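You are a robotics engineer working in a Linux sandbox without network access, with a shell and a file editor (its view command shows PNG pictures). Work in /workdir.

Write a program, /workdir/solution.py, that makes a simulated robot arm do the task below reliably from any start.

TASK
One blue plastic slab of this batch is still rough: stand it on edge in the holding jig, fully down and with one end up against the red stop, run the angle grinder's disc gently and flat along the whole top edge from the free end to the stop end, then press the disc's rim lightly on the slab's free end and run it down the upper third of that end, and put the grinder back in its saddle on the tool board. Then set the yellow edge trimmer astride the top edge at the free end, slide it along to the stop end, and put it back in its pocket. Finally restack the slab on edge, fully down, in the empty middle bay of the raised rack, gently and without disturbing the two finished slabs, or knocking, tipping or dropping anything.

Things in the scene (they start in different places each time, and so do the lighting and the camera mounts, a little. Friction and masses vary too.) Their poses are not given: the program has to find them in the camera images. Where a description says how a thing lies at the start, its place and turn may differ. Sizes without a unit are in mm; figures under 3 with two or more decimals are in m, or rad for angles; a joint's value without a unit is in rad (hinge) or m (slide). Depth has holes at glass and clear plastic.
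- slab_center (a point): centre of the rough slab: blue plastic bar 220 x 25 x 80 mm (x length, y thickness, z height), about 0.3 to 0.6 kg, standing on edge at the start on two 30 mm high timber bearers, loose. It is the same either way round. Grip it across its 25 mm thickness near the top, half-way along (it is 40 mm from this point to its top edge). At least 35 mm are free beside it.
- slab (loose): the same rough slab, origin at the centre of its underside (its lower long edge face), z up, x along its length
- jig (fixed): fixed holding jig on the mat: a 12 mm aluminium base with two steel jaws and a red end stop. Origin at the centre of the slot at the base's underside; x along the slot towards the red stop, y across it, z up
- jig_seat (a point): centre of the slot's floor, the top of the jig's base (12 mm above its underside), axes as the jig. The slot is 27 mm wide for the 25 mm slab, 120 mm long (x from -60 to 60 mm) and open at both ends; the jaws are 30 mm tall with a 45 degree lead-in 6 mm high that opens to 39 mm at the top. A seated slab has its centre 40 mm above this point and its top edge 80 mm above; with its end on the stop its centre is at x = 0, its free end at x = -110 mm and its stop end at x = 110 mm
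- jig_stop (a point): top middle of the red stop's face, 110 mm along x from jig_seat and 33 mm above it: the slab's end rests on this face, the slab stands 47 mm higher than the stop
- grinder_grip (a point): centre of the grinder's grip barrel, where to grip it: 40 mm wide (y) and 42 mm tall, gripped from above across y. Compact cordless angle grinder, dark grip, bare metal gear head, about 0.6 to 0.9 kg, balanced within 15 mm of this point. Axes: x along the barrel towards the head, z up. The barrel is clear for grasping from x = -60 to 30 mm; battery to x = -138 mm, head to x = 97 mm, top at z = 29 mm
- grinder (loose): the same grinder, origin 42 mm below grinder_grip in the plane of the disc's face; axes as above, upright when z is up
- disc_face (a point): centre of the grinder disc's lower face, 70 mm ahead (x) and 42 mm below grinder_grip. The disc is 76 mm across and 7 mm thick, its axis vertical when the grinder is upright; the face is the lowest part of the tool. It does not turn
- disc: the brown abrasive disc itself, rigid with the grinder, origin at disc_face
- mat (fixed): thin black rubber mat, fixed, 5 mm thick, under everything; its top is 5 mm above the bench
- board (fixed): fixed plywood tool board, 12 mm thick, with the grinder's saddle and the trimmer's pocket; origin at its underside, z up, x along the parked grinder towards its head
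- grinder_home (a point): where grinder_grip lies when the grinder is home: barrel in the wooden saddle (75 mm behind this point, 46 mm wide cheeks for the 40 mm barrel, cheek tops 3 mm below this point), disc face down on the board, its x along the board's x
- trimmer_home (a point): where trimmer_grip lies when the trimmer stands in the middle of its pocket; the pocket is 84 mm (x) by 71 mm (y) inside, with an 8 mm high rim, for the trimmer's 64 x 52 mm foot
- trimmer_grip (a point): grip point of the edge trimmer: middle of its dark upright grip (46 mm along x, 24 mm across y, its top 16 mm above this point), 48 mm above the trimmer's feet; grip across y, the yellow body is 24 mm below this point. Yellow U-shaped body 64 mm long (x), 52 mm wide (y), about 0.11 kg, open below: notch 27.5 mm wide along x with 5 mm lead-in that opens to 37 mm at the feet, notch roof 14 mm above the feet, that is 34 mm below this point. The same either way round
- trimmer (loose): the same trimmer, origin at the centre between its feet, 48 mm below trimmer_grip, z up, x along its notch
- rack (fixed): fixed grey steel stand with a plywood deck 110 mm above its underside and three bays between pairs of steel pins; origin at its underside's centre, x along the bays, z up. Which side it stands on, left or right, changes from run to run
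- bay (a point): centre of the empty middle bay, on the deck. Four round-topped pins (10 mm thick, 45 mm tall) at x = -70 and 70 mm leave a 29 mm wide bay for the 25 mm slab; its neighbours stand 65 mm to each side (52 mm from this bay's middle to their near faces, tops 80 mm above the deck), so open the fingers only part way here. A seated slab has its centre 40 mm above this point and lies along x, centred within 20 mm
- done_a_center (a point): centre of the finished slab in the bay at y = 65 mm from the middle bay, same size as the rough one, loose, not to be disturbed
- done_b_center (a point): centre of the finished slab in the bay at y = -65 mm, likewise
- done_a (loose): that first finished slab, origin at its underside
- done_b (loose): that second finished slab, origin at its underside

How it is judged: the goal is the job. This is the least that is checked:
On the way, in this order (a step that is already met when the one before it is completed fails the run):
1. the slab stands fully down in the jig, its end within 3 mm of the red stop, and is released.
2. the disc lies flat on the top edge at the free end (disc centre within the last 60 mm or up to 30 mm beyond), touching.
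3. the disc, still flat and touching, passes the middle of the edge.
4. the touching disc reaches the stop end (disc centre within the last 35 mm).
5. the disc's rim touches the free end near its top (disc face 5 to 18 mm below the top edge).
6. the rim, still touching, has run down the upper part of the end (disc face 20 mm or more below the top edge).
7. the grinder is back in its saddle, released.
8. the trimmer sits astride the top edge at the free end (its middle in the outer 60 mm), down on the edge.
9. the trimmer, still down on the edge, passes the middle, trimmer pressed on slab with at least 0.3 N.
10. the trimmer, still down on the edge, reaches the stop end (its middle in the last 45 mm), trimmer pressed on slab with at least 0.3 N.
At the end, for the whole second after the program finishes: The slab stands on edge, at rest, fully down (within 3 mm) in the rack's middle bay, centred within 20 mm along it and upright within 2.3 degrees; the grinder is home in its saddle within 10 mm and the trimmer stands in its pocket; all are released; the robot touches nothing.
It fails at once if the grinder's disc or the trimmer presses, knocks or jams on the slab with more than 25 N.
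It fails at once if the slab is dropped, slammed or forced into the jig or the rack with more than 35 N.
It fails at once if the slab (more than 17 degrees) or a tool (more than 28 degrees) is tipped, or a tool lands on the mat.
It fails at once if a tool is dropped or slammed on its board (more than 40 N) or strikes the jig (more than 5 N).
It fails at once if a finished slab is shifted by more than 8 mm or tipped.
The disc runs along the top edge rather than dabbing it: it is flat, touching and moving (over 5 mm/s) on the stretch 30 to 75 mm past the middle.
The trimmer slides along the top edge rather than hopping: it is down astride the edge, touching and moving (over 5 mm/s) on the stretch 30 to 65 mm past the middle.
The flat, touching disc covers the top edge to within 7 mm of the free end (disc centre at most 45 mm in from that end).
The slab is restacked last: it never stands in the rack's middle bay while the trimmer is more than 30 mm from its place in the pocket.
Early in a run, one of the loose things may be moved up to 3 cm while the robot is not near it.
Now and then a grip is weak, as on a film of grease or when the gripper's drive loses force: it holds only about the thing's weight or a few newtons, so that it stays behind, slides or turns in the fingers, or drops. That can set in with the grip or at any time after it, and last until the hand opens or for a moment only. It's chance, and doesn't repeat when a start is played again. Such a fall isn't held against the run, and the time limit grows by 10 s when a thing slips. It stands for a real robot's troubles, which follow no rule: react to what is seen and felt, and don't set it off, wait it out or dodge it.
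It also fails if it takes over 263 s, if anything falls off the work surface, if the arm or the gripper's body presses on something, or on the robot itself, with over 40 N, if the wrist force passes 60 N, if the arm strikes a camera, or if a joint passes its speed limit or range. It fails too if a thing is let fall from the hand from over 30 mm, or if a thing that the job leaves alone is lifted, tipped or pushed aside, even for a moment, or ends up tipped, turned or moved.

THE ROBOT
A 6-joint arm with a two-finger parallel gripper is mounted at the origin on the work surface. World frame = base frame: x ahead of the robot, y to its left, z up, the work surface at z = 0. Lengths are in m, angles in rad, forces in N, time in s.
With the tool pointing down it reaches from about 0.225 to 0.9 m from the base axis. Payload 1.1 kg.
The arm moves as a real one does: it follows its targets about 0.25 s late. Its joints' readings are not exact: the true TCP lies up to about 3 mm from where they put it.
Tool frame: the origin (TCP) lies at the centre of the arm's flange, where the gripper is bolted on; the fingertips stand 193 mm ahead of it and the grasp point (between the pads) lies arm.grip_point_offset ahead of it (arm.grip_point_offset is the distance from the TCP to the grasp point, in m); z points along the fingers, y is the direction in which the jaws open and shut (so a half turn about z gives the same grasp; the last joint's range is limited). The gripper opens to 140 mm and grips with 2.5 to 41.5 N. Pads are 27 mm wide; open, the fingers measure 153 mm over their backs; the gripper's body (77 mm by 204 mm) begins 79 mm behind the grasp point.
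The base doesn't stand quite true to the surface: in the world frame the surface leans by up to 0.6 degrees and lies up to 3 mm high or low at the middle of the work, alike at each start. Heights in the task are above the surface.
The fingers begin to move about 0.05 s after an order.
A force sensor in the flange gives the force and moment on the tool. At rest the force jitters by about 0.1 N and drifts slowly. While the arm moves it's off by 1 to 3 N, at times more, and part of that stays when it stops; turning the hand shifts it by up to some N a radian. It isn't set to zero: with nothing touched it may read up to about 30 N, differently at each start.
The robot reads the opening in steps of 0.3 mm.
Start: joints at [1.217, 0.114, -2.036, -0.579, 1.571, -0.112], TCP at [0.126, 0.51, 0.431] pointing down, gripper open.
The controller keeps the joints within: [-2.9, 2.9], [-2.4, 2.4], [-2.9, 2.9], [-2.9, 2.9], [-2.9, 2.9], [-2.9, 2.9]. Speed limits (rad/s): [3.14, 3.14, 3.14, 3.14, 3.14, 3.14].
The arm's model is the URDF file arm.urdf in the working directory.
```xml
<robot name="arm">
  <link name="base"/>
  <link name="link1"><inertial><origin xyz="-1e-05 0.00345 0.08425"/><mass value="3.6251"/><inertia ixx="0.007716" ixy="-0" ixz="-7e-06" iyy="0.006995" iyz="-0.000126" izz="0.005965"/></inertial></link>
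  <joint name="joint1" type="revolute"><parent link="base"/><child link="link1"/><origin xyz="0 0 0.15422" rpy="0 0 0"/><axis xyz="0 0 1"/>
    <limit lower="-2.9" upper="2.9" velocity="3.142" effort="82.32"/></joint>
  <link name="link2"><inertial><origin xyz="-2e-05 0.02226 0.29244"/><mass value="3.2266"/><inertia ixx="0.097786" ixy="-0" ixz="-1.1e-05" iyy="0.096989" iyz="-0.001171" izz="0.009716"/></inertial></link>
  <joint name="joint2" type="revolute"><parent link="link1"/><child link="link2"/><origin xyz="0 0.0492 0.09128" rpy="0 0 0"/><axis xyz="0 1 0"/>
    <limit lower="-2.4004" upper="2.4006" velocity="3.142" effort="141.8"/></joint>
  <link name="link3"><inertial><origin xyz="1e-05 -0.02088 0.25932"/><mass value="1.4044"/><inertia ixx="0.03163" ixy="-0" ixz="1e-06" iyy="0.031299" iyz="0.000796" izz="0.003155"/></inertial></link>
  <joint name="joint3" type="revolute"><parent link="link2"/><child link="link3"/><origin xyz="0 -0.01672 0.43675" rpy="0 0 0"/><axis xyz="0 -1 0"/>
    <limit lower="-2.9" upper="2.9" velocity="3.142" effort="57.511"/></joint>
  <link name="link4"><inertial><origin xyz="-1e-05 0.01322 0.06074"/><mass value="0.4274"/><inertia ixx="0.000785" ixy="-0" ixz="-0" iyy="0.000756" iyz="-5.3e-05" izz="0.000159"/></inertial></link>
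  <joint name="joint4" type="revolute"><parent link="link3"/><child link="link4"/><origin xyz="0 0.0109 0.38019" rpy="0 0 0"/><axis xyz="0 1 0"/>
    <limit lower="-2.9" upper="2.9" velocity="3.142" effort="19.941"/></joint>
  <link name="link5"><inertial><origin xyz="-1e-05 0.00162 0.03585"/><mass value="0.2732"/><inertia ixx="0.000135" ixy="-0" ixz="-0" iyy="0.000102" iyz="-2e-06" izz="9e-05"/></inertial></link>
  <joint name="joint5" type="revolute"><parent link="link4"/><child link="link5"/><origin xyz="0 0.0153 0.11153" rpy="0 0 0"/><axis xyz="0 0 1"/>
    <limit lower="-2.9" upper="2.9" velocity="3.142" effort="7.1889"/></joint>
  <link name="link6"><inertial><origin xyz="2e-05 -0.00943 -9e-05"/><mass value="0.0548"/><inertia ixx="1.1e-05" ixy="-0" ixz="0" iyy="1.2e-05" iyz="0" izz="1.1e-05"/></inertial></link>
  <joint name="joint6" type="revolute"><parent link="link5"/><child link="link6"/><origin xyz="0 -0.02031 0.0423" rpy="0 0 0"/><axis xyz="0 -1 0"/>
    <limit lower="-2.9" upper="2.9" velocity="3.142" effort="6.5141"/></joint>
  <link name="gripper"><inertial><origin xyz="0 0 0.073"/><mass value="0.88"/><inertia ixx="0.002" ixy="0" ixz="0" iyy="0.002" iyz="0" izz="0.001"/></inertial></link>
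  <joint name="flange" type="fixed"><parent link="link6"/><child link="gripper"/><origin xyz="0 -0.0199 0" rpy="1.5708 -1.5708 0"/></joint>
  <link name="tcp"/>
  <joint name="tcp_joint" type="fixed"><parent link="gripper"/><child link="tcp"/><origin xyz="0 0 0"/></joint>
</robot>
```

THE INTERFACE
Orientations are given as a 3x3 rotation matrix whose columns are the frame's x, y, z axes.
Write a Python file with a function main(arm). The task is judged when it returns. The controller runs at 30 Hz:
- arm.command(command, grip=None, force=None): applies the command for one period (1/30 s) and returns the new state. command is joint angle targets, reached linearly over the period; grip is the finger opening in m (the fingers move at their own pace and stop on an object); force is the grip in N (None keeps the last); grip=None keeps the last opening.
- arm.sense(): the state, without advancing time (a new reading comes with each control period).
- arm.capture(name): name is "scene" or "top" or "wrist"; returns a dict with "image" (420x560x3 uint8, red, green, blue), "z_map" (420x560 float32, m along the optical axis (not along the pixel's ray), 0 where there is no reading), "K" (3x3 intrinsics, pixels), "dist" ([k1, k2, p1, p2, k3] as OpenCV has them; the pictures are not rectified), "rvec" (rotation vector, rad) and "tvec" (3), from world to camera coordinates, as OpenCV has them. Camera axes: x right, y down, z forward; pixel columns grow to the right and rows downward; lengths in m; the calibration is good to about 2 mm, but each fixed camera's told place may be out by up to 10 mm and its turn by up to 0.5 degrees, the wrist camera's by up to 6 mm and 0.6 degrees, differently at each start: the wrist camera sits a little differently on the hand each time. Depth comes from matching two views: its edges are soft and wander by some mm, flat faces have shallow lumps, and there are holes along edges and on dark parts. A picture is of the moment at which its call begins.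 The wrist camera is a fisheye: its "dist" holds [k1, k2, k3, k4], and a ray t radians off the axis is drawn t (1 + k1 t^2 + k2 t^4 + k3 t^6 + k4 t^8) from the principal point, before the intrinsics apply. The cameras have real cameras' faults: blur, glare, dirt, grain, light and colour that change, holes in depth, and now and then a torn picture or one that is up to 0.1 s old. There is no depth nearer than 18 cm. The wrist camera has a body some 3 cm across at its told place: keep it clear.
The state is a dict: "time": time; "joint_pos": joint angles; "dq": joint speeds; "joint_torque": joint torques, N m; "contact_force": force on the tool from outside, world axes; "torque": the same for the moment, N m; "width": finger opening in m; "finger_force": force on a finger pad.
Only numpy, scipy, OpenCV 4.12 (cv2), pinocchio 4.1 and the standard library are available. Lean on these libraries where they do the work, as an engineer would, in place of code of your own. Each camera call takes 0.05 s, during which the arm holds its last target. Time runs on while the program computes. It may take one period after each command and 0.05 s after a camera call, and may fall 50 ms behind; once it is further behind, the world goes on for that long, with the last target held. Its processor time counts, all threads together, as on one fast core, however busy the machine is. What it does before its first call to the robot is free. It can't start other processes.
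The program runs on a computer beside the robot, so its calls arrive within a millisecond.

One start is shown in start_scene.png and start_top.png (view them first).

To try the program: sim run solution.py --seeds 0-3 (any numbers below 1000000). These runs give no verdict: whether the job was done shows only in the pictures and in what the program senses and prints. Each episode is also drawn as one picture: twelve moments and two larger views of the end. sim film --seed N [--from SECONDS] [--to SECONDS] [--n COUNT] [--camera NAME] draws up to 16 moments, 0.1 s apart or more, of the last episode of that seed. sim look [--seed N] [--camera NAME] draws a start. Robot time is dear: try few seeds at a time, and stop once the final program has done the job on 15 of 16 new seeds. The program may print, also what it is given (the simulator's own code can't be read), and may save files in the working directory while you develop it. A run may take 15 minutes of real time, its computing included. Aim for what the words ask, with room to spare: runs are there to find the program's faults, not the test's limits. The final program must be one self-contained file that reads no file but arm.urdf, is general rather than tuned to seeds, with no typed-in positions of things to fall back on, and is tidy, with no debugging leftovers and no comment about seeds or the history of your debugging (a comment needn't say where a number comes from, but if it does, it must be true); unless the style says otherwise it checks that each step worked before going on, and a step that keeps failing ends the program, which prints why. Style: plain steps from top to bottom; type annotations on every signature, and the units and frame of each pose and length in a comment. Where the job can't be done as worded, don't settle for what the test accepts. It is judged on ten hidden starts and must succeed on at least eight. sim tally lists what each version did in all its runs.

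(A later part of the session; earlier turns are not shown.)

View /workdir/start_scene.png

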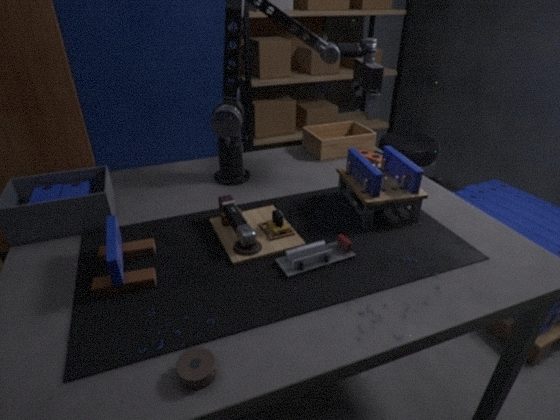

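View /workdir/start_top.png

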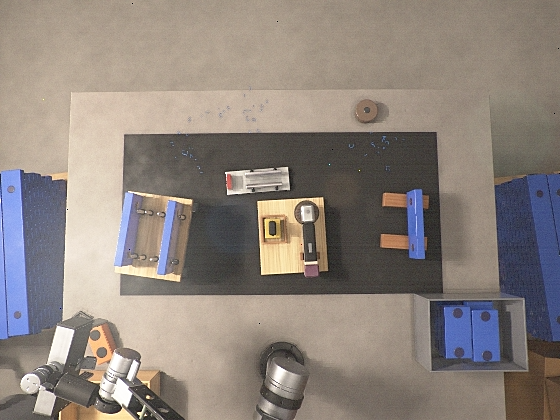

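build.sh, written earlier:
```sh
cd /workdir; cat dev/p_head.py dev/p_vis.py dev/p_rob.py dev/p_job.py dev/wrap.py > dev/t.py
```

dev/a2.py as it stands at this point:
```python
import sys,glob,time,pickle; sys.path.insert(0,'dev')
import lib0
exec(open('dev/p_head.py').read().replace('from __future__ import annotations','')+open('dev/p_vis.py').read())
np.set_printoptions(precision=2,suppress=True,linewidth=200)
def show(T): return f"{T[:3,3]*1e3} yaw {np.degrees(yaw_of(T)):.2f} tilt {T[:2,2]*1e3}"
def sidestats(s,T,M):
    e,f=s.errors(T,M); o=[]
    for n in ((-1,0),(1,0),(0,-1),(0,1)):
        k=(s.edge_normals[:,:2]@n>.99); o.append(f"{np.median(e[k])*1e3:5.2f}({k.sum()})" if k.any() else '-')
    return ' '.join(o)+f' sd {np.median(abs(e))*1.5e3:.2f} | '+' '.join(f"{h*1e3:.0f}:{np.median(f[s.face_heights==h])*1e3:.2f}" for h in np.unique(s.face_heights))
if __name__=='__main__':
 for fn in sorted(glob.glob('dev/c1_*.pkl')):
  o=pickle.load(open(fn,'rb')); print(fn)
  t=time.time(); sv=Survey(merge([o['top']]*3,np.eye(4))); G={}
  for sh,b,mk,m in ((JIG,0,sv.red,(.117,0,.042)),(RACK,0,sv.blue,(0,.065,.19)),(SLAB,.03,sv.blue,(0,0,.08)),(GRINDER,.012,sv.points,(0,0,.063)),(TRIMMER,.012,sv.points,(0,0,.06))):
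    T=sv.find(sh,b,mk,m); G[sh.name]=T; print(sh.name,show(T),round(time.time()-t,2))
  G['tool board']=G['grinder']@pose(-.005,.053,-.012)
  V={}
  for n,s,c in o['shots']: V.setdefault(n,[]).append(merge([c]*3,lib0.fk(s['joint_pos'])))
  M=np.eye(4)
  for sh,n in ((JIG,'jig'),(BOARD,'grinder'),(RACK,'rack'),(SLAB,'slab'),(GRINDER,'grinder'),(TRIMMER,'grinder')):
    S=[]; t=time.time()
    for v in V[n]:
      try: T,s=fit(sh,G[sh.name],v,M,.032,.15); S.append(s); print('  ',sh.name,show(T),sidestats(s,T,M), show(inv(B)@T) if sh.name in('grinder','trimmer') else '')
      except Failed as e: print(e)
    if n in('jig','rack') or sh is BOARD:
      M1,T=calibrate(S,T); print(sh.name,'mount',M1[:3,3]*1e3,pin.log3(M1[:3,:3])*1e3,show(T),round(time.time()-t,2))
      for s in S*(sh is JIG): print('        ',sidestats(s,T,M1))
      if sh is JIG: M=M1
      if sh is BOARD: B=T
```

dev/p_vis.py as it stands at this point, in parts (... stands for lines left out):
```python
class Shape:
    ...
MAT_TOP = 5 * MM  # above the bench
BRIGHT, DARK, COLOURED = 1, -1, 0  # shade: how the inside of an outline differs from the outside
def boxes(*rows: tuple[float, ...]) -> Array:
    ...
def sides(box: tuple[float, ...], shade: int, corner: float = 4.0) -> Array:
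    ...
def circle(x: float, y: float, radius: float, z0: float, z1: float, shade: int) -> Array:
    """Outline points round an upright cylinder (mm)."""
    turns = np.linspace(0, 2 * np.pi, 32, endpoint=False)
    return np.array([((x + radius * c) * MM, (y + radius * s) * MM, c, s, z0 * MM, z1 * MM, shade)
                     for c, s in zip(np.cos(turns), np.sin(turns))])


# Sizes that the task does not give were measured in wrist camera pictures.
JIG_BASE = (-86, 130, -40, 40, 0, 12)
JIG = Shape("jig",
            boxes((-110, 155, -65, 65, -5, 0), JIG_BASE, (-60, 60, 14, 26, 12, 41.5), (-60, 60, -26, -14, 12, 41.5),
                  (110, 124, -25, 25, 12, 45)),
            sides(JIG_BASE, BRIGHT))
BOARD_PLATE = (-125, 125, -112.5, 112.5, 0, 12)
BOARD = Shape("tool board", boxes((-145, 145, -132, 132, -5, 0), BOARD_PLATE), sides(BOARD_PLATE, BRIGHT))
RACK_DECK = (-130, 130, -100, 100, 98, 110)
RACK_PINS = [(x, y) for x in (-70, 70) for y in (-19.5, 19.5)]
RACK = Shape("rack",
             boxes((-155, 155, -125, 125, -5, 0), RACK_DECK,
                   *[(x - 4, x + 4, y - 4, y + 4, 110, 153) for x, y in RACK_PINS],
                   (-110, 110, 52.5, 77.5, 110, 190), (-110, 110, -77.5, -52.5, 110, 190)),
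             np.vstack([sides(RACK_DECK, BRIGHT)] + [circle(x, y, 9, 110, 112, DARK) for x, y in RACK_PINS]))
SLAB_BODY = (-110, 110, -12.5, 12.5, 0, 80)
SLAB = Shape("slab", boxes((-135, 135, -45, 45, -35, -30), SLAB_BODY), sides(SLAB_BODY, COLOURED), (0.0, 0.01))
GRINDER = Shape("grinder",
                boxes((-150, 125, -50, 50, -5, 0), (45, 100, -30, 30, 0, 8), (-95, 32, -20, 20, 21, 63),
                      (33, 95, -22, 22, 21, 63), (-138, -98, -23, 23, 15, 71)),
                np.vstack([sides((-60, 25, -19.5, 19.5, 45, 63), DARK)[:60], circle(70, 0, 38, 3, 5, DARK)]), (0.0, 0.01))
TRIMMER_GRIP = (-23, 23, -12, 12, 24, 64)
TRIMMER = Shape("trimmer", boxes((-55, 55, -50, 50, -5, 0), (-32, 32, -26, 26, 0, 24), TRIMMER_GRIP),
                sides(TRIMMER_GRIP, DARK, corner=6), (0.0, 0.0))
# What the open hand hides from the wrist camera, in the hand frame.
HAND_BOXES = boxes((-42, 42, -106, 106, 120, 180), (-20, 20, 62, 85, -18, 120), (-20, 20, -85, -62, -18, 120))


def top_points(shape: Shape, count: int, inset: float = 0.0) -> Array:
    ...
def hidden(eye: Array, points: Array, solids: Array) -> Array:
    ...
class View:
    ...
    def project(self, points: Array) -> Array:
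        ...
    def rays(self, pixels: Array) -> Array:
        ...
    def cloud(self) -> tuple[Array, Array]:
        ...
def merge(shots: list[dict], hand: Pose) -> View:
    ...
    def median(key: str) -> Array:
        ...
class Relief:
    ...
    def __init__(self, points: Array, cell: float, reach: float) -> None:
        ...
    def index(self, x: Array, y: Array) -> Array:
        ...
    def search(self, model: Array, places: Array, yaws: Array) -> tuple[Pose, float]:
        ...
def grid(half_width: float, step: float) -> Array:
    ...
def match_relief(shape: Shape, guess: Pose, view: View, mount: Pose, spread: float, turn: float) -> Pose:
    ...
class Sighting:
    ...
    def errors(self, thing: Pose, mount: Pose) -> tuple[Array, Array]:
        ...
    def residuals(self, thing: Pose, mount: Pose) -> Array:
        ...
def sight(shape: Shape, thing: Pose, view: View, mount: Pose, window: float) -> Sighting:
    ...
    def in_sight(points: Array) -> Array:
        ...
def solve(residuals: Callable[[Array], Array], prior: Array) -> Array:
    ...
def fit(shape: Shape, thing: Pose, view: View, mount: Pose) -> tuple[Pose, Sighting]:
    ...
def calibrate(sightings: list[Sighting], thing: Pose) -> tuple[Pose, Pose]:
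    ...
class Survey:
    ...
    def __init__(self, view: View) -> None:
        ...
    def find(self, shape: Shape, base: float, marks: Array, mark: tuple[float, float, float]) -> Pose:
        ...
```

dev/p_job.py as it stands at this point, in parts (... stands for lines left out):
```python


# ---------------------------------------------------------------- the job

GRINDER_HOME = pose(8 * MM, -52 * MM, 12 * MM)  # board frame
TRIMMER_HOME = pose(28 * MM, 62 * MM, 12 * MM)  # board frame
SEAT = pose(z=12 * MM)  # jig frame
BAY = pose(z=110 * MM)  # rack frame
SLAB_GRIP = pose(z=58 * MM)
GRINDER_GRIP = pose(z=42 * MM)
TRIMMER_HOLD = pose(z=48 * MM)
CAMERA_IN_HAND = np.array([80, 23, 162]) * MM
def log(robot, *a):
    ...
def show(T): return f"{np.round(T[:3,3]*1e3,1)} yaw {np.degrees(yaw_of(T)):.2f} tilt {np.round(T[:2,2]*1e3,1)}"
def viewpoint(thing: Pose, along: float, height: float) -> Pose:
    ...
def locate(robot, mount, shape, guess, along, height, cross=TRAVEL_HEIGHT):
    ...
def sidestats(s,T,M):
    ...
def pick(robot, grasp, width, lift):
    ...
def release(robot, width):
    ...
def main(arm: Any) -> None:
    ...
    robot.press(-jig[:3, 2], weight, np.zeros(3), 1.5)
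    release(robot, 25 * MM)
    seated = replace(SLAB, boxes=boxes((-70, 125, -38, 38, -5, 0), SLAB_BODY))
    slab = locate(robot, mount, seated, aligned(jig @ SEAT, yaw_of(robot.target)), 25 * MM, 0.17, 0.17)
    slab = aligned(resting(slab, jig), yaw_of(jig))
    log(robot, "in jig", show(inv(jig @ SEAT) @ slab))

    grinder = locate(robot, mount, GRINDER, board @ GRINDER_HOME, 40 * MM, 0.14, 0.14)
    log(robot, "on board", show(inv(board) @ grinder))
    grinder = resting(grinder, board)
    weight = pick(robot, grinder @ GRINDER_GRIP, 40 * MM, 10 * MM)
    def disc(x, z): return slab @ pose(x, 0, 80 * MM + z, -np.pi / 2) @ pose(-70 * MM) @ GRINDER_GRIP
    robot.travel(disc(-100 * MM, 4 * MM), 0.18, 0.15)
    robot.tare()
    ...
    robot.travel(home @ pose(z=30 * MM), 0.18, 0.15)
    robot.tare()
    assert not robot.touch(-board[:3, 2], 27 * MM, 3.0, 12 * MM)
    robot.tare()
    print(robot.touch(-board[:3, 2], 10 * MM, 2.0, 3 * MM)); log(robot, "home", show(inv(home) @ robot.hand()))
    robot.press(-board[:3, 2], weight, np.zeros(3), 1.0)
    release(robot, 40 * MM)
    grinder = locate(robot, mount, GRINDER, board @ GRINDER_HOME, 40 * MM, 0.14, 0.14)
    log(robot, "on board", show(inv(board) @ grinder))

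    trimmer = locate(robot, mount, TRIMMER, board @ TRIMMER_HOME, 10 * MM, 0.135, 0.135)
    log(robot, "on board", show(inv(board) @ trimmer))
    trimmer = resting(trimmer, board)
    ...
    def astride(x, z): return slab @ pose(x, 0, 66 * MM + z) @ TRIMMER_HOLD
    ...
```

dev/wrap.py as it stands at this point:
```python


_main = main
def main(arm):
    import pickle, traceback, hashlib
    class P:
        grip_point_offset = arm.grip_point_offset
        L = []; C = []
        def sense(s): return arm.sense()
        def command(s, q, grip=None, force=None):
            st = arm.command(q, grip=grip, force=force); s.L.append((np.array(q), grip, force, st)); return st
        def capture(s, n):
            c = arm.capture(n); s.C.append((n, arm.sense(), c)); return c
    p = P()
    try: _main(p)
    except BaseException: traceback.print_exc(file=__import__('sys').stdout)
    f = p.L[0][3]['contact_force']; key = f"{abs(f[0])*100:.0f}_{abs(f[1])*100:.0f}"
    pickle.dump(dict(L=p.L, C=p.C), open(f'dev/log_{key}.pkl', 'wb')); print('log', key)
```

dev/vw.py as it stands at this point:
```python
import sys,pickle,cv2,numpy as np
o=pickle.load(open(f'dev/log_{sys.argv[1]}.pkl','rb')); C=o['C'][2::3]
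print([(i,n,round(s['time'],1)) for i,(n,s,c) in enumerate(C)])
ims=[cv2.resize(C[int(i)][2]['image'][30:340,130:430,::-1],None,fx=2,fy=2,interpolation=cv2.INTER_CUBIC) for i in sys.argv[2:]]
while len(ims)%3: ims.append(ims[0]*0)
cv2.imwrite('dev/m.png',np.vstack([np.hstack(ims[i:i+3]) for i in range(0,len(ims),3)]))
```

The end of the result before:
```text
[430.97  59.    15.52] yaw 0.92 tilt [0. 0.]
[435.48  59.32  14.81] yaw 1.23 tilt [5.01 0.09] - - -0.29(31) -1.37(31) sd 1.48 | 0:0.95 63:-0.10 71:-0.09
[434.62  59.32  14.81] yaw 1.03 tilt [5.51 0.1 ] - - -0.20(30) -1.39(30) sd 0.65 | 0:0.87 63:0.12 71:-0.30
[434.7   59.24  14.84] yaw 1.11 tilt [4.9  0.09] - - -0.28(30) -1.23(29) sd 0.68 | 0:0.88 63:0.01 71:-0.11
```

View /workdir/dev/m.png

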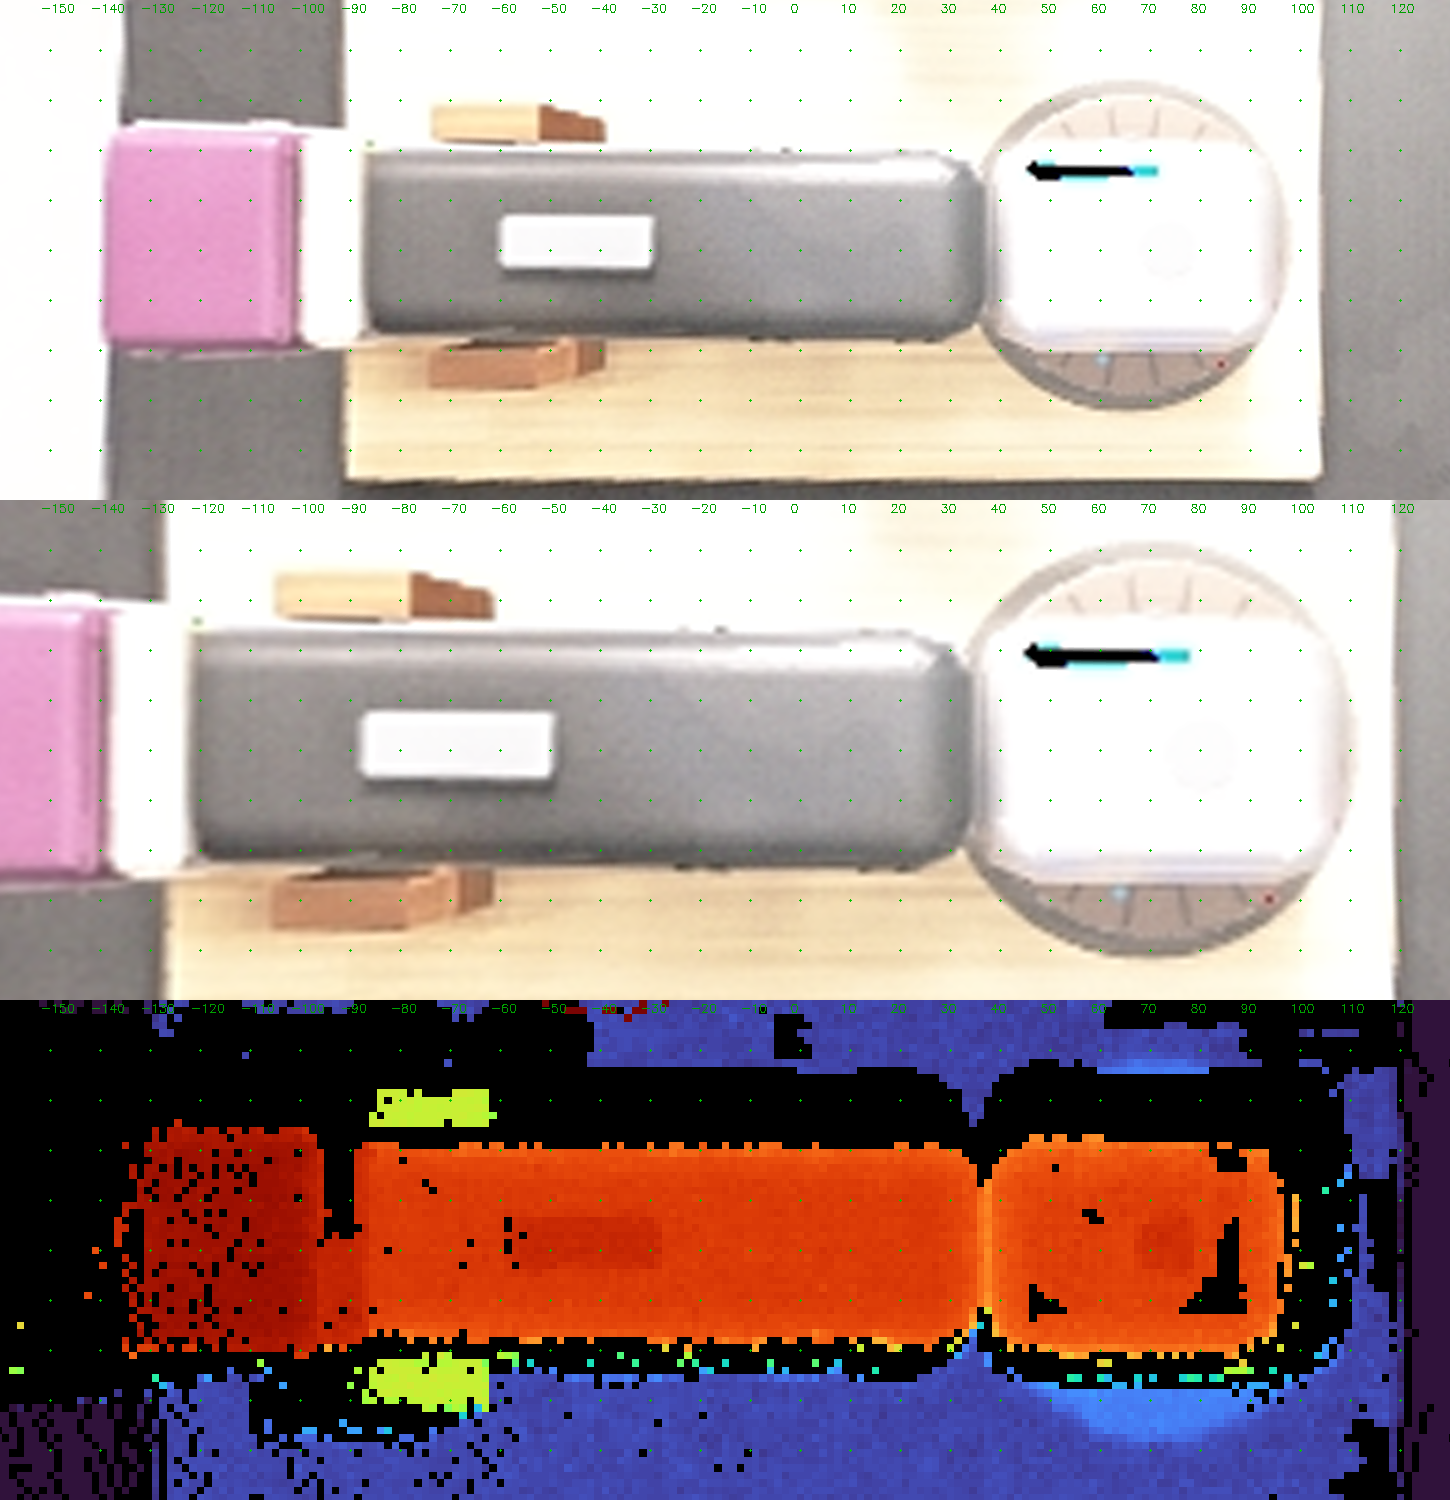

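```bash
cd /workdir; python - <<'E'
s=open('dev/p_vis.py').read()
a=s.index('GRINDER = Shape'); b=s.index('TRIMMER_GRIP =')
s=s[:a]+'''GRINDER_BARREL, GRINDER_SWITCH = (-88, 35, -18.8, 18.8, 50, 63), (-60, -30, -5.2, 5.2, 65, 66)
GRINDER = Shape("grinder",
                boxes((-160, 125, -50, 50, -5, 0), GRINDER_BARREL, (37, 95, -21, 21, 21, 63), GRINDER_SWITCH,
                      (-97, -89, -21, 21, 21, 65), (-135, -98, -22, 22, 15, 71)),
                np.vstack([sides(GRINDER_BARREL, DARK, corner=8)[:60], sides(GRINDER_SWITCH, BRIGHT, corner=2)[60:]]),
                (0.0, 0.01))
'''+s[b:]
open('dev/p_vis.py','w').write(s)
E
sed -i 's/GRINDER_HOME = pose(8 \* MM, -52 \* MM/GRINDER_HOME = pose(5 * MM, -52.5 * MM/; s/TRIMMER_HOME = pose(28 \* MM, 62 \* MM/TRIMMER_HOME = pose(25 * MM, 62.5 * MM/; s/GRINDER_HOME, 40 \* MM, 0.14/GRINDER_HOME, 10 * MM, 0.14/' dev/p_job.py
python dev/a5.py 830_1523 -1 "[-3.56,-4.01,-.85,1.32,11.29,5.26]" GRINDER "pose(.431,.058,.015,.036)"; sh dev/build.sh; sim run dev/t.py --seeds 0
```

```text
[430.93  60.    15.62] yaw 2.06 tilt [0. 0.]
[429.47  58.74  15.04] yaw 1.84 tilt [5.08 0.17] -0.08(10) -0.08(10) -0.10(30) -0.06(30) sd 0.22 | 0:0.35 63:-0.17 65:1.38 66:0.19 71:-0.14
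[429.41  58.7   15.  ] yaw 1.71 tilt [5.62 0.19] -0.08(10) -0.08(10) -0.11(30) -0.08(30) sd 0.25 | 0:0.53 63:-0.15 65:1.70 66:0.15 71:-0.24
[429.43  58.71  14.99] yaw 1.75 tilt [5.21 0.18] -0.09(10) -0.07(10) -0.29(26) -0.08(30) sd 0.18 | 0:0.57 63:-0.10 65:1.70 66:0.18 71:-0.20
seed 0: stopped at 141.66 s: the program stopped with an error, or used up its computing time (141.66 s, 1.93 s of it while the program computed)
  peaks (forces smoothed over 0.04 s; joint_speed as a share of its limit): {'wrist_N': 10.43, 'joint_speed': 0.64}
  printed:
    Traceback (most recent call last):
      File "/workdir/dev/t.py", line 721, in main
        pickle.dump(dict(L=p.L, C=p.C), open(f'dev/log_{key}.pkl', 'wb')); print('log', key)
        ~~~~~~~~~~~^^^^^^^^^^^^^^^^^^^^^^^^^^^^^^^^^^^^^^^^^^^^^^^^^^^^^^
    OSError: [Errno 27] File too large
    find jig 0.267
    find rack 0.316
    find slab 0.137
    find grinder 0.204
    [10.9] mount [-3.56 -3.94 -0.83] [ 1.53 11.29  5.21] [672.3 -71.1   4.6] yaw 91.95 tilt [1.7 2.1]
         -0.06(30)  0.10(7)  0.12(30)  0.11(30) sd 0.25 | 0:0.16 12:-0.01 42:0.12 45:0.03
          0.06(30) -0.20(26)  0.02(30)  0.05(30) sd 0.29 | 0:-0.07 12:0.24 42:0.10 45:-0.12
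         -0.07(30) -0.06(7) -0.06(30) -0.03(30) sd 0.23 | 0:-0.18 12:-0.01 42:-0.13 45:-0.24
    [13.5] tool board [421.3 110.3   3. ] yaw 2.08 tilt [0.6 4.5]  0.07(15)  0.04(30) -0.28(30) -0.33(25) sd 0.38 | 0:0.13 12:0.46
    [16.7] slab [417.5 393.6  31.6] yaw -4.70 tilt [-2.4  0.2] -0.85(12) -0.39(12) -0.04(30) -0.07(28) sd 0.40 | -30:0.53 80:0.05
    [19.2] close
    [19.6] light 0.024960000000000003 [-0.63  0.35  0.7  -0.08  0.07  0.01]
    [19.9] firm 0.024960000000000003 [-0.14  0.07  1.04 -0.12  0.07  0.02] 41.45194709300995
    [21.2] lifted [-2.540e-01  3.320e-01 -5.213e+00 -1.000e-03  1.000e-02  4.000e-03]
    [26.6] above jig
    True
    [32.5] down [ 0.   0.5 -0.3] yaw -0.00 tilt [-0.4 -1.5]
    True
    [35.8] stop [-4.6  0.   0.8] yaw -0.04 tilt [-1.3 -0. ]
    [41.0] slab [672.2 -72.2  16.2] yaw -87.93 tilt [1.6 5.5] -0.36(12) -0.73(12) -0.14(17) -0.15(30) sd 0.58 | 0:0.31 80:0.17
    [41.0] in jig [-1.1  0.2 -0.3] yaw 0.12 tilt [-0. -0.]
    [43.4] grinder [429.4  58.5  14.8] yaw 1.91 tilt [6.4 4.7]  0.08(10)  0.11(10) -0.07(28) -0.05(30) sd 0.17 | 0:0.36 63:-0.09 65:2.41 66:0.10 71:-0.18
    [43.4] on board [  6.2 -52.1  11.6] yaw -0.17 tilt [ 5.8 -0. ]
    [46.0] close
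    [46.3] light 0.04 [-0.14  0.98  0.18  0.19  0.01 -0.07]
    [46.6] firm 0.03968 [-0.34  1.08  0.38  0.2   0.03 -0.14] 41.48583769798279
    [47.8] lifted [-4.800e-02 -2.930e-01 -8.567e+00 -1.600e-02 -3.600e-02 -5.000e-03]
    True
    [54.2] disc down [ 0.2 -0.  -0.4] yaw 0.00 tilt [-0.5  0.1]
    [63.2] pass 2.0845856035680703 3.053490548499126 4.209746910799215 [-0.  -2.6 -0.6] yaw 0.01 tilt [-0. -0.]
    True
    [69.0] rim [-0.1  1.   0.1] yaw -0.05 tilt [-0.1  0.9]
    [73.0] end 1.8221232162427847 2.6416618346214085 4.0406885269848996
    True
    [82.5] home [ 0.2 -0.   0. ] yaw 0.00 tilt [-0.8 -0.1]
    [86.5] grinder [429.5  58.3  14.8] yaw 2.09 tilt [5.6 4.6] -0.11(10) -0.11(10) -0.01(28) -0.01(30) sd 0.25 | 0:0.55 63:-0.20 65:2.43 66:0.30 71:-0.21
    [86.5] on board [  6.3 -52.3  11.6] yaw 0.02 tilt [5. 0.]
    [88.2] trimmer [446.7 172.2  14.8] yaw 1.17 tilt [0.6 4.5] - -0.00(12) -1.41(23) -0.29(30) sd 0.72 | 0:0.47 24:-0.08 64:-0.22
    [88.2] on board [27.6 60.9 12.1] yaw -0.91 tilt [-0.  0.]
    [90.8] close
    [91.1] light 0.024 [-0.22  0.46  0.33  0.08  0.01 -0.  ]
    [91.4] firm 0.023680000000000003 [-0.19 -0.06  0.42 -0.01  0.01 -0.01] 41.4956670999527
    [92.6] lifted [ 0.801  0.511 -1.487  0.021 -0.029 -0.012]
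    True
    [99.3] trimmer down [-0.2 -0.2  2.9] yaw -0.01 tilt [0.3 0.9]
    [107.3] pass 2.3009786165378645 3.055806154024759 4.050197559832772 [-2.6 -0.   2.7] yaw 0.01 tilt [0.1 0. ]
    True
    [112.0] home [0.3 0.1 2.7] yaw -0.00 tilt [-1.2 -0.1]
    [114.9] trimmer [444.3 174.3  14.8] yaw 2.98 tilt [0.6 4.5] - -0.04(12) -0.14(30) -1.42(22) sd 0.43 | 0:0.40 24:-0.17 64:-0.23
    [114.9] on board [25.3 63.1 12.1] yaw 0.90 tilt [-0.  0.]
    [118.5] rack [ 519.4 -420.8    5.2] yaw 3.88 tilt [0.9 1.5]  0.06(20)  0.02(22) -0.20(4) -0.30(4) sd 0.24 | 110:-0.15 153:1.45 190:-0.24
    [121.5] slab [671.8 -71.3  16.4] yaw 92.22 tilt [1.8 0.2] -0.43(12) -0.65(12) -0.08(30) -0.13(30) sd 0.45 | 0:0.18 80:0.14
    [124.1] close
    [124.4] light 0.024960000000000003 [-0.53  0.01  1.15  0.01  0.04 -0.  ]
    [124.7] firm 0.024960000000000003 [-0.16 -0.25  0.88 -0.02 -0.08 -0.  ] 41.49986386299133
    [126.6] lifted [-1.970e-01 -1.044e+00 -4.817e+00 -2.800e-02  7.000e-03  2.000e-03]
    True
    [137.8] bay [ 0.2 -0.3 -0.2] yaw -0.00 tilt [-1.  1.]
    [141.7] slab [ 519.1 -420.4  114.8] yaw 3.89 tilt [-1.3  1.3] -0.40(12) -0.66(12)  0.21(30)  0.10(26) sd 0.50 | 0:0.25 80:0.06
    [141.7] in bay [-0.3  0.3 -0.4] yaw 0.01 tilt [-2.2 -0. ]
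seed 0 drawn, picture: /workdir/pics/film_8_0.png
1 run
```

```bash
cd /workdir; rm dev/log_*; python - <<'E'
s=open('dev/p_vis.py').read()
s=s.replace("sides(TRIMMER_GRIP, DARK, corner=6)","sides((-23, 23, -11.3, 11.3, 50, 64), DARK, corner=6)").replace("TRIMMER_GRIP = (-23, 23, -12, 12, 24, 64)\n","").replace("0, 24), TRIMMER_GRIP)","0, 24), (-23, 23, -11.3, 11.3, 24, 64))").replace("(-97, -89, -21, 21, 21, 65)","(-97, -89, -21, 21, 21, 67)")
open('dev/p_vis.py','w').write(s)
E
cat > dev/wrap.py <<'E'


_main = main
def main(arm):
    import pickle, traceback, os
    class P:
        grip_point_offset = arm.grip_point_offset
        L = []; C = []
        def sense(s): return arm.sense()
        def command(s, q, grip=None, force=None):
            st = arm.command(q, grip=grip, force=force); s.L.append((np.array(q), grip, force, st)); return st
        def capture(s, n):
            c = arm.capture(n); s.C.append((n, arm.sense(), c)); return c
    p = P()
    f = arm.sense()['contact_force']; key = f"{abs(f[0])*100:.0f}_{abs(f[1])*100:.0f}"; print('log', key)
    try: _main(p)
    except BaseException: traceback.print_exc(file=__import__('sys').stdout)
    pickle.dump(dict(L=p.L, n=len(p.C)), open(f'dev/log_{key}.pkl', 'wb'))
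    for i in range(0, len(p.C), 12): pickle.dump(p.C[i:i+12], open(f'dev/cap_{key}_{i:03d}.pkl', 'wb'))
    ff = np.array([(l[3]['time'], l[3]['finger_force'], l[2], l[1], l[3]['width']) for l in p.L])
    weak = (ff[:, 3] == 0) & (ff[:, 2] > 30) & (ff[:, 1] < 30); weak = weak & np.roll(weak, 5)
    if weak.any(): print('WEAK', ff[weak][[0, -1]].round(3).tolist())
E
cat > dev/caps.py <<'E'
import glob,pickle
def caps(key): return [c for f in sorted(glob.glob(f'dev/cap_{key}_*.pkl')) for c in pickle.load(open(f,'rb'))]
E
sed -i "s/^o=pickle.load(open(f'dev\/log_{sys.argv\[1\]}.pkl','rb')); /from caps import caps; o=dict(C=caps(sys.argv[1])); /" dev/vw.py dev/a5.py
sh dev/build.sh; sim run dev/t.py --seeds 1-4 | grep -v -E "^ +(-|[0-9]|find)|close|light|firm|True"
```

```text
seed 1: ran (142.83 s, 1.93 s of it while the program computed)
  peaks (forces smoothed over 0.04 s; joint_speed as a share of its limit): {'wrist_N': 8.08, 'joint_speed': 0.63}
  printed:
    log 217_1464
    [10.5] mount [ 4.16 -2.79 -0.64] [2.26 2.14 2.4 ] [689.5 100.1   3.9] yaw 97.83 tilt [0.2 4. ]
    [13.8] tool board [450.9  69.5   3.1] yaw -3.90 tilt [-0.4  1. ] -1.70(10) -0.04(30) -0.09(30) -1.73(22) sd 0.40 | 0:0.37 12:0.36
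    [18.1] slab [ 442.7 -283.6   34.1] yaw 20.68 tilt [-1.3 -0.5] -0.12(12) -1.81(10) -0.20(30) -0.20(29) sd 0.31 | -30:0.47 80:0.02
    [22.7] lifted [-4.700e-02  2.470e-01 -4.158e+00 -1.000e-03 -2.000e-03  5.000e-03]
    [27.6] above jig
    [33.4] down [ 0.2 -0.3 -0. ] yaw 0.00 tilt [-0.   1.2]
    [36.7] stop [ 4.5 -0.   1. ] yaw -0.05 tilt [1.2 0. ]
    [41.9] slab [690.3  99.8  15.9] yaw 97.89 tilt [0.3 3.4]  0.02(12) - -0.20(30) -0.88(30) sd 0.53 | 0:0.16 80:-0.03
    [41.9] in jig [-0.4 -0.7  0. ] yaw 0.06 tilt [-0.  0.]
    [44.5] grinder [456.9  16.4  14.9] yaw -2.99 tilt [5.5 0.7]  0.03(10)  0.07(10)  0.35(29)  0.51(26) sd 0.31 | 0:0.71 63:-0.26 66:0.03 67:0.01 71:-0.30
    [44.5] on board [  9.7 -52.6  11.8] yaw 0.91 tilt [5.9 0. ]
    [48.9] lifted [ 5.000e-02  1.460e-01 -7.531e+00 -6.000e-03 -2.300e-02  3.000e-03]
    [55.0] disc down [ 0.6 -0.1 -1. ] yaw 0.01 tilt [-1.9  0.4]
    [64.0] pass 2.116745704142594 3.0167488764099004 4.5649701359389185 [-0.  -2.7 -1.1] yaw 0.01 tilt [0.1 0.1]
    [69.3] rim [-0.  -0.2  0. ] yaw -0.03 tilt [-0.1  0.4]
    [73.3] end 2.104730060025763 2.7121336008738552 3.416847476681329
    [81.8] home [0.2 0.1 0. ] yaw 0.01 tilt [-0.8  0. ]
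    [85.8] grinder [457.2  16.3  14.9] yaw -2.93 tilt [4.7 0.8] -0.06(10) -0.04(10)  0.64(29)  0.50(26) sd 0.42 | 0:0.47 63:-0.22 66:0.30 67:-0.12 71:-0.16
    [85.8] on board [  9.9 -52.7  11.7] yaw 0.97 tilt [5.1 0.1]
    [87.4] trimmer [485.3 129.2  15. ] yaw -5.71 tilt [-0.4  1. ] -0.19(11) -1.29(11)  0.39(30)  0.37(30) sd 0.58 | 0:0.44 24:-0.19 64:-0.34
    [87.4] on board [30.3 61.8 12. ] yaw -1.81 tilt [-0. -0.]
    [91.9] lifted [ 0.319 -0.215 -1.39  -0.003  0.004 -0.006]
    [99.2] trimmer down [-0.2 -0.3 -0.1] yaw -0.01 tilt [0.2 1.1]
    [107.2] pass 1.7547398063430906 2.9654986849615854 4.139558432386282 [-2.5  0.  -0.1] yaw 0.01 tilt [ 0.  -0.1]
    [112.9] home [ 0.2  0.  -0. ] yaw -0.01 tilt [-0.9 -0.2]
    [115.8] trimmer [480.6 129.9  15.1] yaw -3.61 tilt [-0.4  1. ] -0.19(11) -1.34(11)  0.41(30)  0.39(30) sd 0.60 | 0:0.39 24:0.07 64:-0.33
    [115.8] on board [25.5 62.2 12.1] yaw 0.29 tilt [-0. -0.]
    [118.5] rack [483.3 403.3   1.9] yaw -1.57 tilt [2.6 4.8] -1.79(4) -0.18(21) -0.11(4) -0.12(4) sd 0.31 | 110:0.19 153:1.60 190:-0.05
    [121.3] slab [691.1  97.2  15.7] yaw -82.57 tilt [0.3 3.5] -0.02(12) - -0.19(30) -0.71(27) sd 0.45 | 0:0.34 80:0.03
    [126.4] lifted [-1.140e-01 -2.900e-02 -4.755e+00 -8.000e-03 -4.000e-03  4.000e-03]
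    [137.5] bay [ 0.4  0.2 -0. ] yaw -0.01 tilt [-1.3 -0.9]
    [141.4] slab [483.4 403.4 111.9] yaw -1.22 tilt [-0.5  4.9] -0.06(12) -1.57(5) -0.25(29) -0.20(29) sd 0.31 | 0:0.19 80:0.05
    [141.4] in bay [-0.2 -0.4  0. ] yaw 0.35 tilt [-3.1 -0. ]
seed 2: ran (24.78 s, 1.25 s of it while the program computed)
  peaks (forces smoothed over 0.04 s; joint_speed as a share of its limit): {'wrist_N': 2.13, 'joint_speed': 0.64}
  printed:
    log 60_540
    [11.0] mount [-0.73 -5.13 -1.07] [-0.32 -1.6  -5.04] [697.4 -27.4   1.7] yaw 86.82 tilt [-0.3  2.2]
    [14.5] tool board [ 4.948e+02 -1.270e+01  4.000e-01] yaw -4.64 tilt [0.4 0.9] -0.41(14) -0.17(30) -0.25(30) -0.39(26) sd 0.37 | 0:0.33 12:0.80
    [18.2] slab [463.1 442.6  28.8] yaw -6.88 tilt [-2.7  0.3] -0.23(12) -1.14(12) -0.26(30) -0.34(25) sd 0.49 | -30:0.38 80:0.09
    [22.7] lifted [ 0.033 -1.12  -0.872 -0.31   0.055  0.01 ]
    Traceback (most recent call last):
      File "/workdir/dev/t.py", line 718, in main
        try: _main(p)
             ~~~~~^^^
      File "/workdir/dev/t.py", line 620, in main
        robot.travel(seat @ pose(z=45 * MM), 0.19, 0.2)
        ~~~~~~~~~~~~^^^^^^^^^^^^^^^^^^^^^^^^^^^^^^^^^^^
      File "/workdir/dev/t.py", line 465, in travel
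        self.move(at_height(self.target, height), speed)
        ~~~~~~~~~^^^^^^^^^^^^^^^^^^^^^^^^^^^^^^^^^^^^^^^
      File "/workdir/dev/t.py", line 459, in move
        self.step(twist(np.r_[(1 - s) * start[:3, 3] + s * goal[:3, 3], (1 - s) * leans[0] + s * leans[1]])
        ~~~~~~~~~^^^^^^^^^^^^^^^^^^^^^^^^^^^^^^^^^^^^^^^^^^^^^^^^^^^^^^^^^^^^^^^^^^^^^^^^^^^^^^^^^^^^^^^^^^
      File "/workdir/dev/t.py", line 429, in step
        raise Slipped("it fell out of the fingers")
    program.Slipped: it fell out of the fingers
    WEAK [[21.35, 11.753, 41.5, 0.0, 0.025], [23.433, 0.0, 41.5, 0.0, 0.014]]
seed 3: ran (143.82 s, 2.35 s of it while the program computed)
  peaks (forces smoothed over 0.04 s; joint_speed as a share of its limit): {'wrist_N': 9.27, 'joint_speed': 0.64}
  printed:
    log 721_13
    [11.3] mount [-0.91 -0.34  0.04] [1.91 6.46 0.13] [667.6 -79.6   5.6] yaw 96.84 tilt [1.8 2.9]
    [13.6] tool board [420.6  60.3   4.3] yaw -5.45 tilt [1.8 5.4] -0.96(22) -0.06(30) -0.21(30) -1.17(24) sd 0.52 | 0:0.82 12:0.33
    [17.2] slab [ 452.9 -337.3   35.6] yaw 12.49 tilt [0.3 0.1] -0.06(12) -1.83(3) -1.19(25) -0.30(30) sd 0.64 | -30:0.38 80:0.04
    [21.8] lifted [ 1.070e-01 -8.500e-02 -5.191e+00  6.000e-03 -1.000e-03 -2.000e-03]
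    [26.1] above jig
    [31.8] down [-0.  -0.5  0.2] yaw 0.00 tilt [0.5 1.6]
    [35.2] stop [ 4.7 -0.   1.4] yaw -0.05 tilt [1.5 0.1]
    [40.5] slab [668.6 -81.9  17.9] yaw 97.01 tilt [2.1 1.1] -1.82(3) -0.05(12) -0.83(21) -0.19(30) sd 0.51 | 0:0.21 80:-0.03
    [40.5] in jig [-2.4 -0.7  0.2] yaw 0.18 tilt [-0. -0.]
    [43.0] grinder [422.6   6.8  16.1] yaw -5.04 tilt [6.5 5. ] -0.27(10) -0.26(10) -0.11(30) -0.09(30) sd 0.30 | 0:0.62 63:-0.18 66:0.52 67:0.10 71:-0.12
    [43.0] on board [  7.1 -53.2  11.5] yaw 0.41 tilt [4.7 0. ]
    [47.5] lifted [ 3.46e-01 -2.71e-01 -7.98e+00 -6.00e-03 -3.20e-02  1.00e-03]
    [54.0] disc down [ 0.3 -0.1 -1. ] yaw 0.01 tilt [-1.1  0.5]
    [63.0] pass 2.051745265238916 3.0333392867162265 3.914293977911497 [ 0.  -2.7 -1.1] yaw 0.01 tilt [-0. -0.]
    [69.0] rim [-0.1  1.4  0.2] yaw -0.05 tilt [-0.2  0.9]
    [73.0] end 1.4424895203565735 2.6310926731586526 4.048289484900874
    [82.3] home [0.2 0.  0. ] yaw -0.00 tilt [-0.8 -0.1]
    [86.2] grinder [422.9   6.4  16.1] yaw -5.09 tilt [6.5 5. ] -0.25(10) -0.24(10) -0.09(30) -0.06(30) sd 0.28 | 0:0.40 63:-0.07 66:0.34 67:-0.29 71:-0.13
    [86.2] on board [  7.4 -53.5  11.5] yaw 0.36 tilt [4.7 0. ]
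    [87.9] trimmer [458.6 115.9  16.3] yaw -6.58 tilt [1.8 5.4] -0.21(11) -1.47(11)  0.22(30)  0.25(30) sd 0.35 | 0:0.28 24:-0.02 64:-0.27
    [87.9] on board [32.5 58.9 12.3] yaw -1.12 tilt [ 0. -0.]
    [92.3] lifted [-0.005 -0.424 -2.03   0.008  0.004  0.006]
    [99.9] trimmer down [-0.1 -0.3 -0.2] yaw 0.00 tilt [0.5 1. ]
    [107.9] pass 2.0593596448985863 3.0068123460942227 3.9276699354085207 [-2.6 -0.  -0.3] yaw 0.01 tilt [0. 0.]
    [113.4] home [0.2 0.1 0.3] yaw -0.00 tilt [-0.7 -0.2]
    [116.3] trimmer [451.8 120.2  16.4] yaw -5.10 tilt [1.8 5.4] -0.37(11) -1.25(11)  0.28(30)  0.39(30) sd 0.45 | 0:0.43 24:-0.22 64:-0.27
    [116.3] on board [25.4 62.5 12.4] yaw 0.35 tilt [ 0. -0.]
    [118.9] rack [437.5 333.6   3.4] yaw -5.81 tilt [-0.1  7.4] -0.50(20) -0.81(22) -0.22(4) -0.11(4) sd 0.36 | 110:0.22 153:1.68 190:0.12
    [122.0] slab [668.5 -82.   17.5] yaw -82.84 tilt [2.2 0.3] -0.06(12) -1.81(1) -0.31(29) -1.05(16) sd 0.60 | 0:0.36 80:-0.02
    [127.0] lifted [ 3.390e-01 -5.710e-01 -4.756e+00 -1.800e-02 -5.000e-03 -4.000e-03]
    [138.5] bay [ 0.3  0.3 -0. ] yaw 0.00 tilt [-1.1 -0.9]
    [142.4] slab [435.3 334.5 113.6] yaw -5.95 tilt [1.1 7.2] - -0.03(12) -1.18(30) -0.20(30) sd 0.39 | 0:0.22 80:-0.11
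    [142.4] in bay [-2.2 -0.1  0.2] yaw -0.14 tilt [ 1.3 -0. ]
seed 4: ran (140.6 s, 2.3 s of it while the program computed)
  peaks (forces smoothed over 0.04 s; joint_speed as a share of its limit): {'wrist_N': 8.85, 'joint_speed': 0.74}
  printed:
    log 1812_166
    [11.0] mount [0.12 0.31 0.48] [2.28 1.87 4.82] [641.8  -7.9  -2.9] yaw 89.99 tilt [2.4 2.8]
    [13.5] tool board [ 4.189e+02 -1.000e-01 -4.100e+00] yaw -1.74 tilt [ 1.6 -0.5] -0.47(22) -0.22(30) -0.12(30) -0.17(27) sd 0.31 | 0:0.42 12:0.63
    [16.8] slab [435.7 306.6  25.1] yaw -20.36 tilt [-2.7  1. ] -0.22(12) -1.37(12) -0.42(30) -0.61(26) sd 0.77 | -30:0.31 80:0.15
    [21.4] lifted [-6.990e-01  1.100e-01 -4.743e+00 -2.000e-03  2.300e-02 -3.000e-03]
    [26.0] above jig
    [31.9] down [-0.1  0.5 -0.1] yaw -0.00 tilt [-0.2 -1.5]
    [34.8] stop [-3.4 -0.   0.8] yaw -0.05 tilt [-1.6  0.4]
    [40.1] slab [641.7  -9.5   9.1] yaw -89.63 tilt [2.4 2.4] -0.25(12) -1.18(12) -0.35(27) -0.31(29) sd 0.62 | 0:0.41 80:0.17
    [40.1] in jig [-1.6  0.1  0. ] yaw 0.37 tilt [ 0. -0.]
    [42.4] grinder [420.1 -52.5   8.3] yaw -1.34 tilt [ 4.3 -0.6] -0.32(10) -0.33(10) -0.04(30)  0.01(30) sd 0.25 | 0:0.26 63:-0.09 66:0.34 67:-0.15 71:0.02
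    [42.4] on board [  2.8 -52.4  12.4] yaw 0.40 tilt [2.7 0. ]
    [46.8] lifted [-7.000e-02 -4.420e-01 -7.628e+00 -1.600e-02 -3.400e-02 -1.000e-03]
    [52.5] disc down [ 0.3 -0.1 -0.5] yaw 0.01 tilt [-1.1  0.3]
    [61.5] pass 2.2348634675344266 2.990450704732063 3.9468080714943907 [ 0.  -2.7 -0.7] yaw 0.01 tilt [-0.1  0.1]
    [67.1] rim [-0.   0.8  0. ] yaw -0.03 tilt [-0.1  0.3]
    [71.1] end 1.6463006942102463 2.7901665208048088 3.7185028889416123
    [79.6] home [ 0.2 -0.   0. ] yaw 0.00 tilt [-0.8  0.2]
    [83.5] grinder [420.2 -52.8   8.3] yaw -1.30 tilt [ 5.5 -0.6] -0.40(10) -0.45(10)  0.00(30)  0.04(30) sd 0.24 | 0:0.39 63:-0.09 66:0.46 67:-0.02 71:-0.11
    [83.5] on board [  2.8 -52.6  12.4] yaw 0.44 tilt [3.9 0. ]
    [85.3] trimmer [447.9  58.9   8.4] yaw -1.68 tilt [ 1.6 -0.5] -0.21(11) -1.32(11)  0.13(30)  0.13(30) sd 0.22 | 0:0.35 24:-0.01 64:-0.30
    [85.3] on board [27.1 59.8 12.5] yaw 0.06 tilt [-0.  0.]
    [89.7] lifted [-0.39  -0.339 -1.415 -0.016  0.005  0.006]
    [96.7] trimmer down [-0.2 -0.2  0.3] yaw -0.01 tilt [0.3 1. ]
    [104.7] pass 1.3970793289377572 2.9066543898554342 3.559351324056934 [-2.6  0.   0.2] yaw 0.01 tilt [ 0. -0.]
    [110.2] home [0.2 0.  0.5] yaw -0.01 tilt [-0.9 -0. ]
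    [113.2] trimmer [446.2  61.4   8.3] yaw -1.94 tilt [ 1.6 -0.5] -0.24(11) -1.20(11)  0.06(30)  0.06(30) sd 0.14 | 0:0.32 24:-0.01 64:-0.21
    [113.2] on board [25.3 62.3 12.4] yaw -0.20 tilt [-0.  0.]
    [116.1] rack [ 451.2 -302.3   -2.6] yaw -5.60 tilt [ 0.3 -2.9] -0.30(20) -0.38(21) -0.08(4) -0.31(4) sd 0.29 | 110:0.08 153:1.85 190:0.04
    [119.2] slab [641.6  -8.7   9. ] yaw -89.43 tilt [2.4 4.2] -0.99(12) -0.41(12) -0.24(29) -0.27(28) sd 0.58 | 0:0.05 80:0.17
    [124.3] lifted [ 6.500e-02 -1.288e+00 -4.208e+00 -3.400e-02 -1.000e-03  4.000e-03]
    [135.3] bay [ 0.4 -0.2 -0.1] yaw 0.00 tilt [-1.3  1. ]
    [139.2] slab [ 451.  -301.9  107.5] yaw -5.72 tilt [-0.4 -2.8] -1.28(12) -0.23(12) -1.47(30) -0.10(30) sd 0.39 | 0:0.21 80:0.04
    [139.2] in bay [-0.3  0.7  0.1] yaw -0.12 tilt [-0.7  0. ]
seed 1 drawn, picture: /workdir/pics/film_12_1.png
seed 2 drawn, picture: /workdir/pics/film_12_2.png
seed 3 drawn, picture: /workdir/pics/film_12_3.png
seed 4 drawn, picture: /workdir/pics/film_12_4.png
4 run
```

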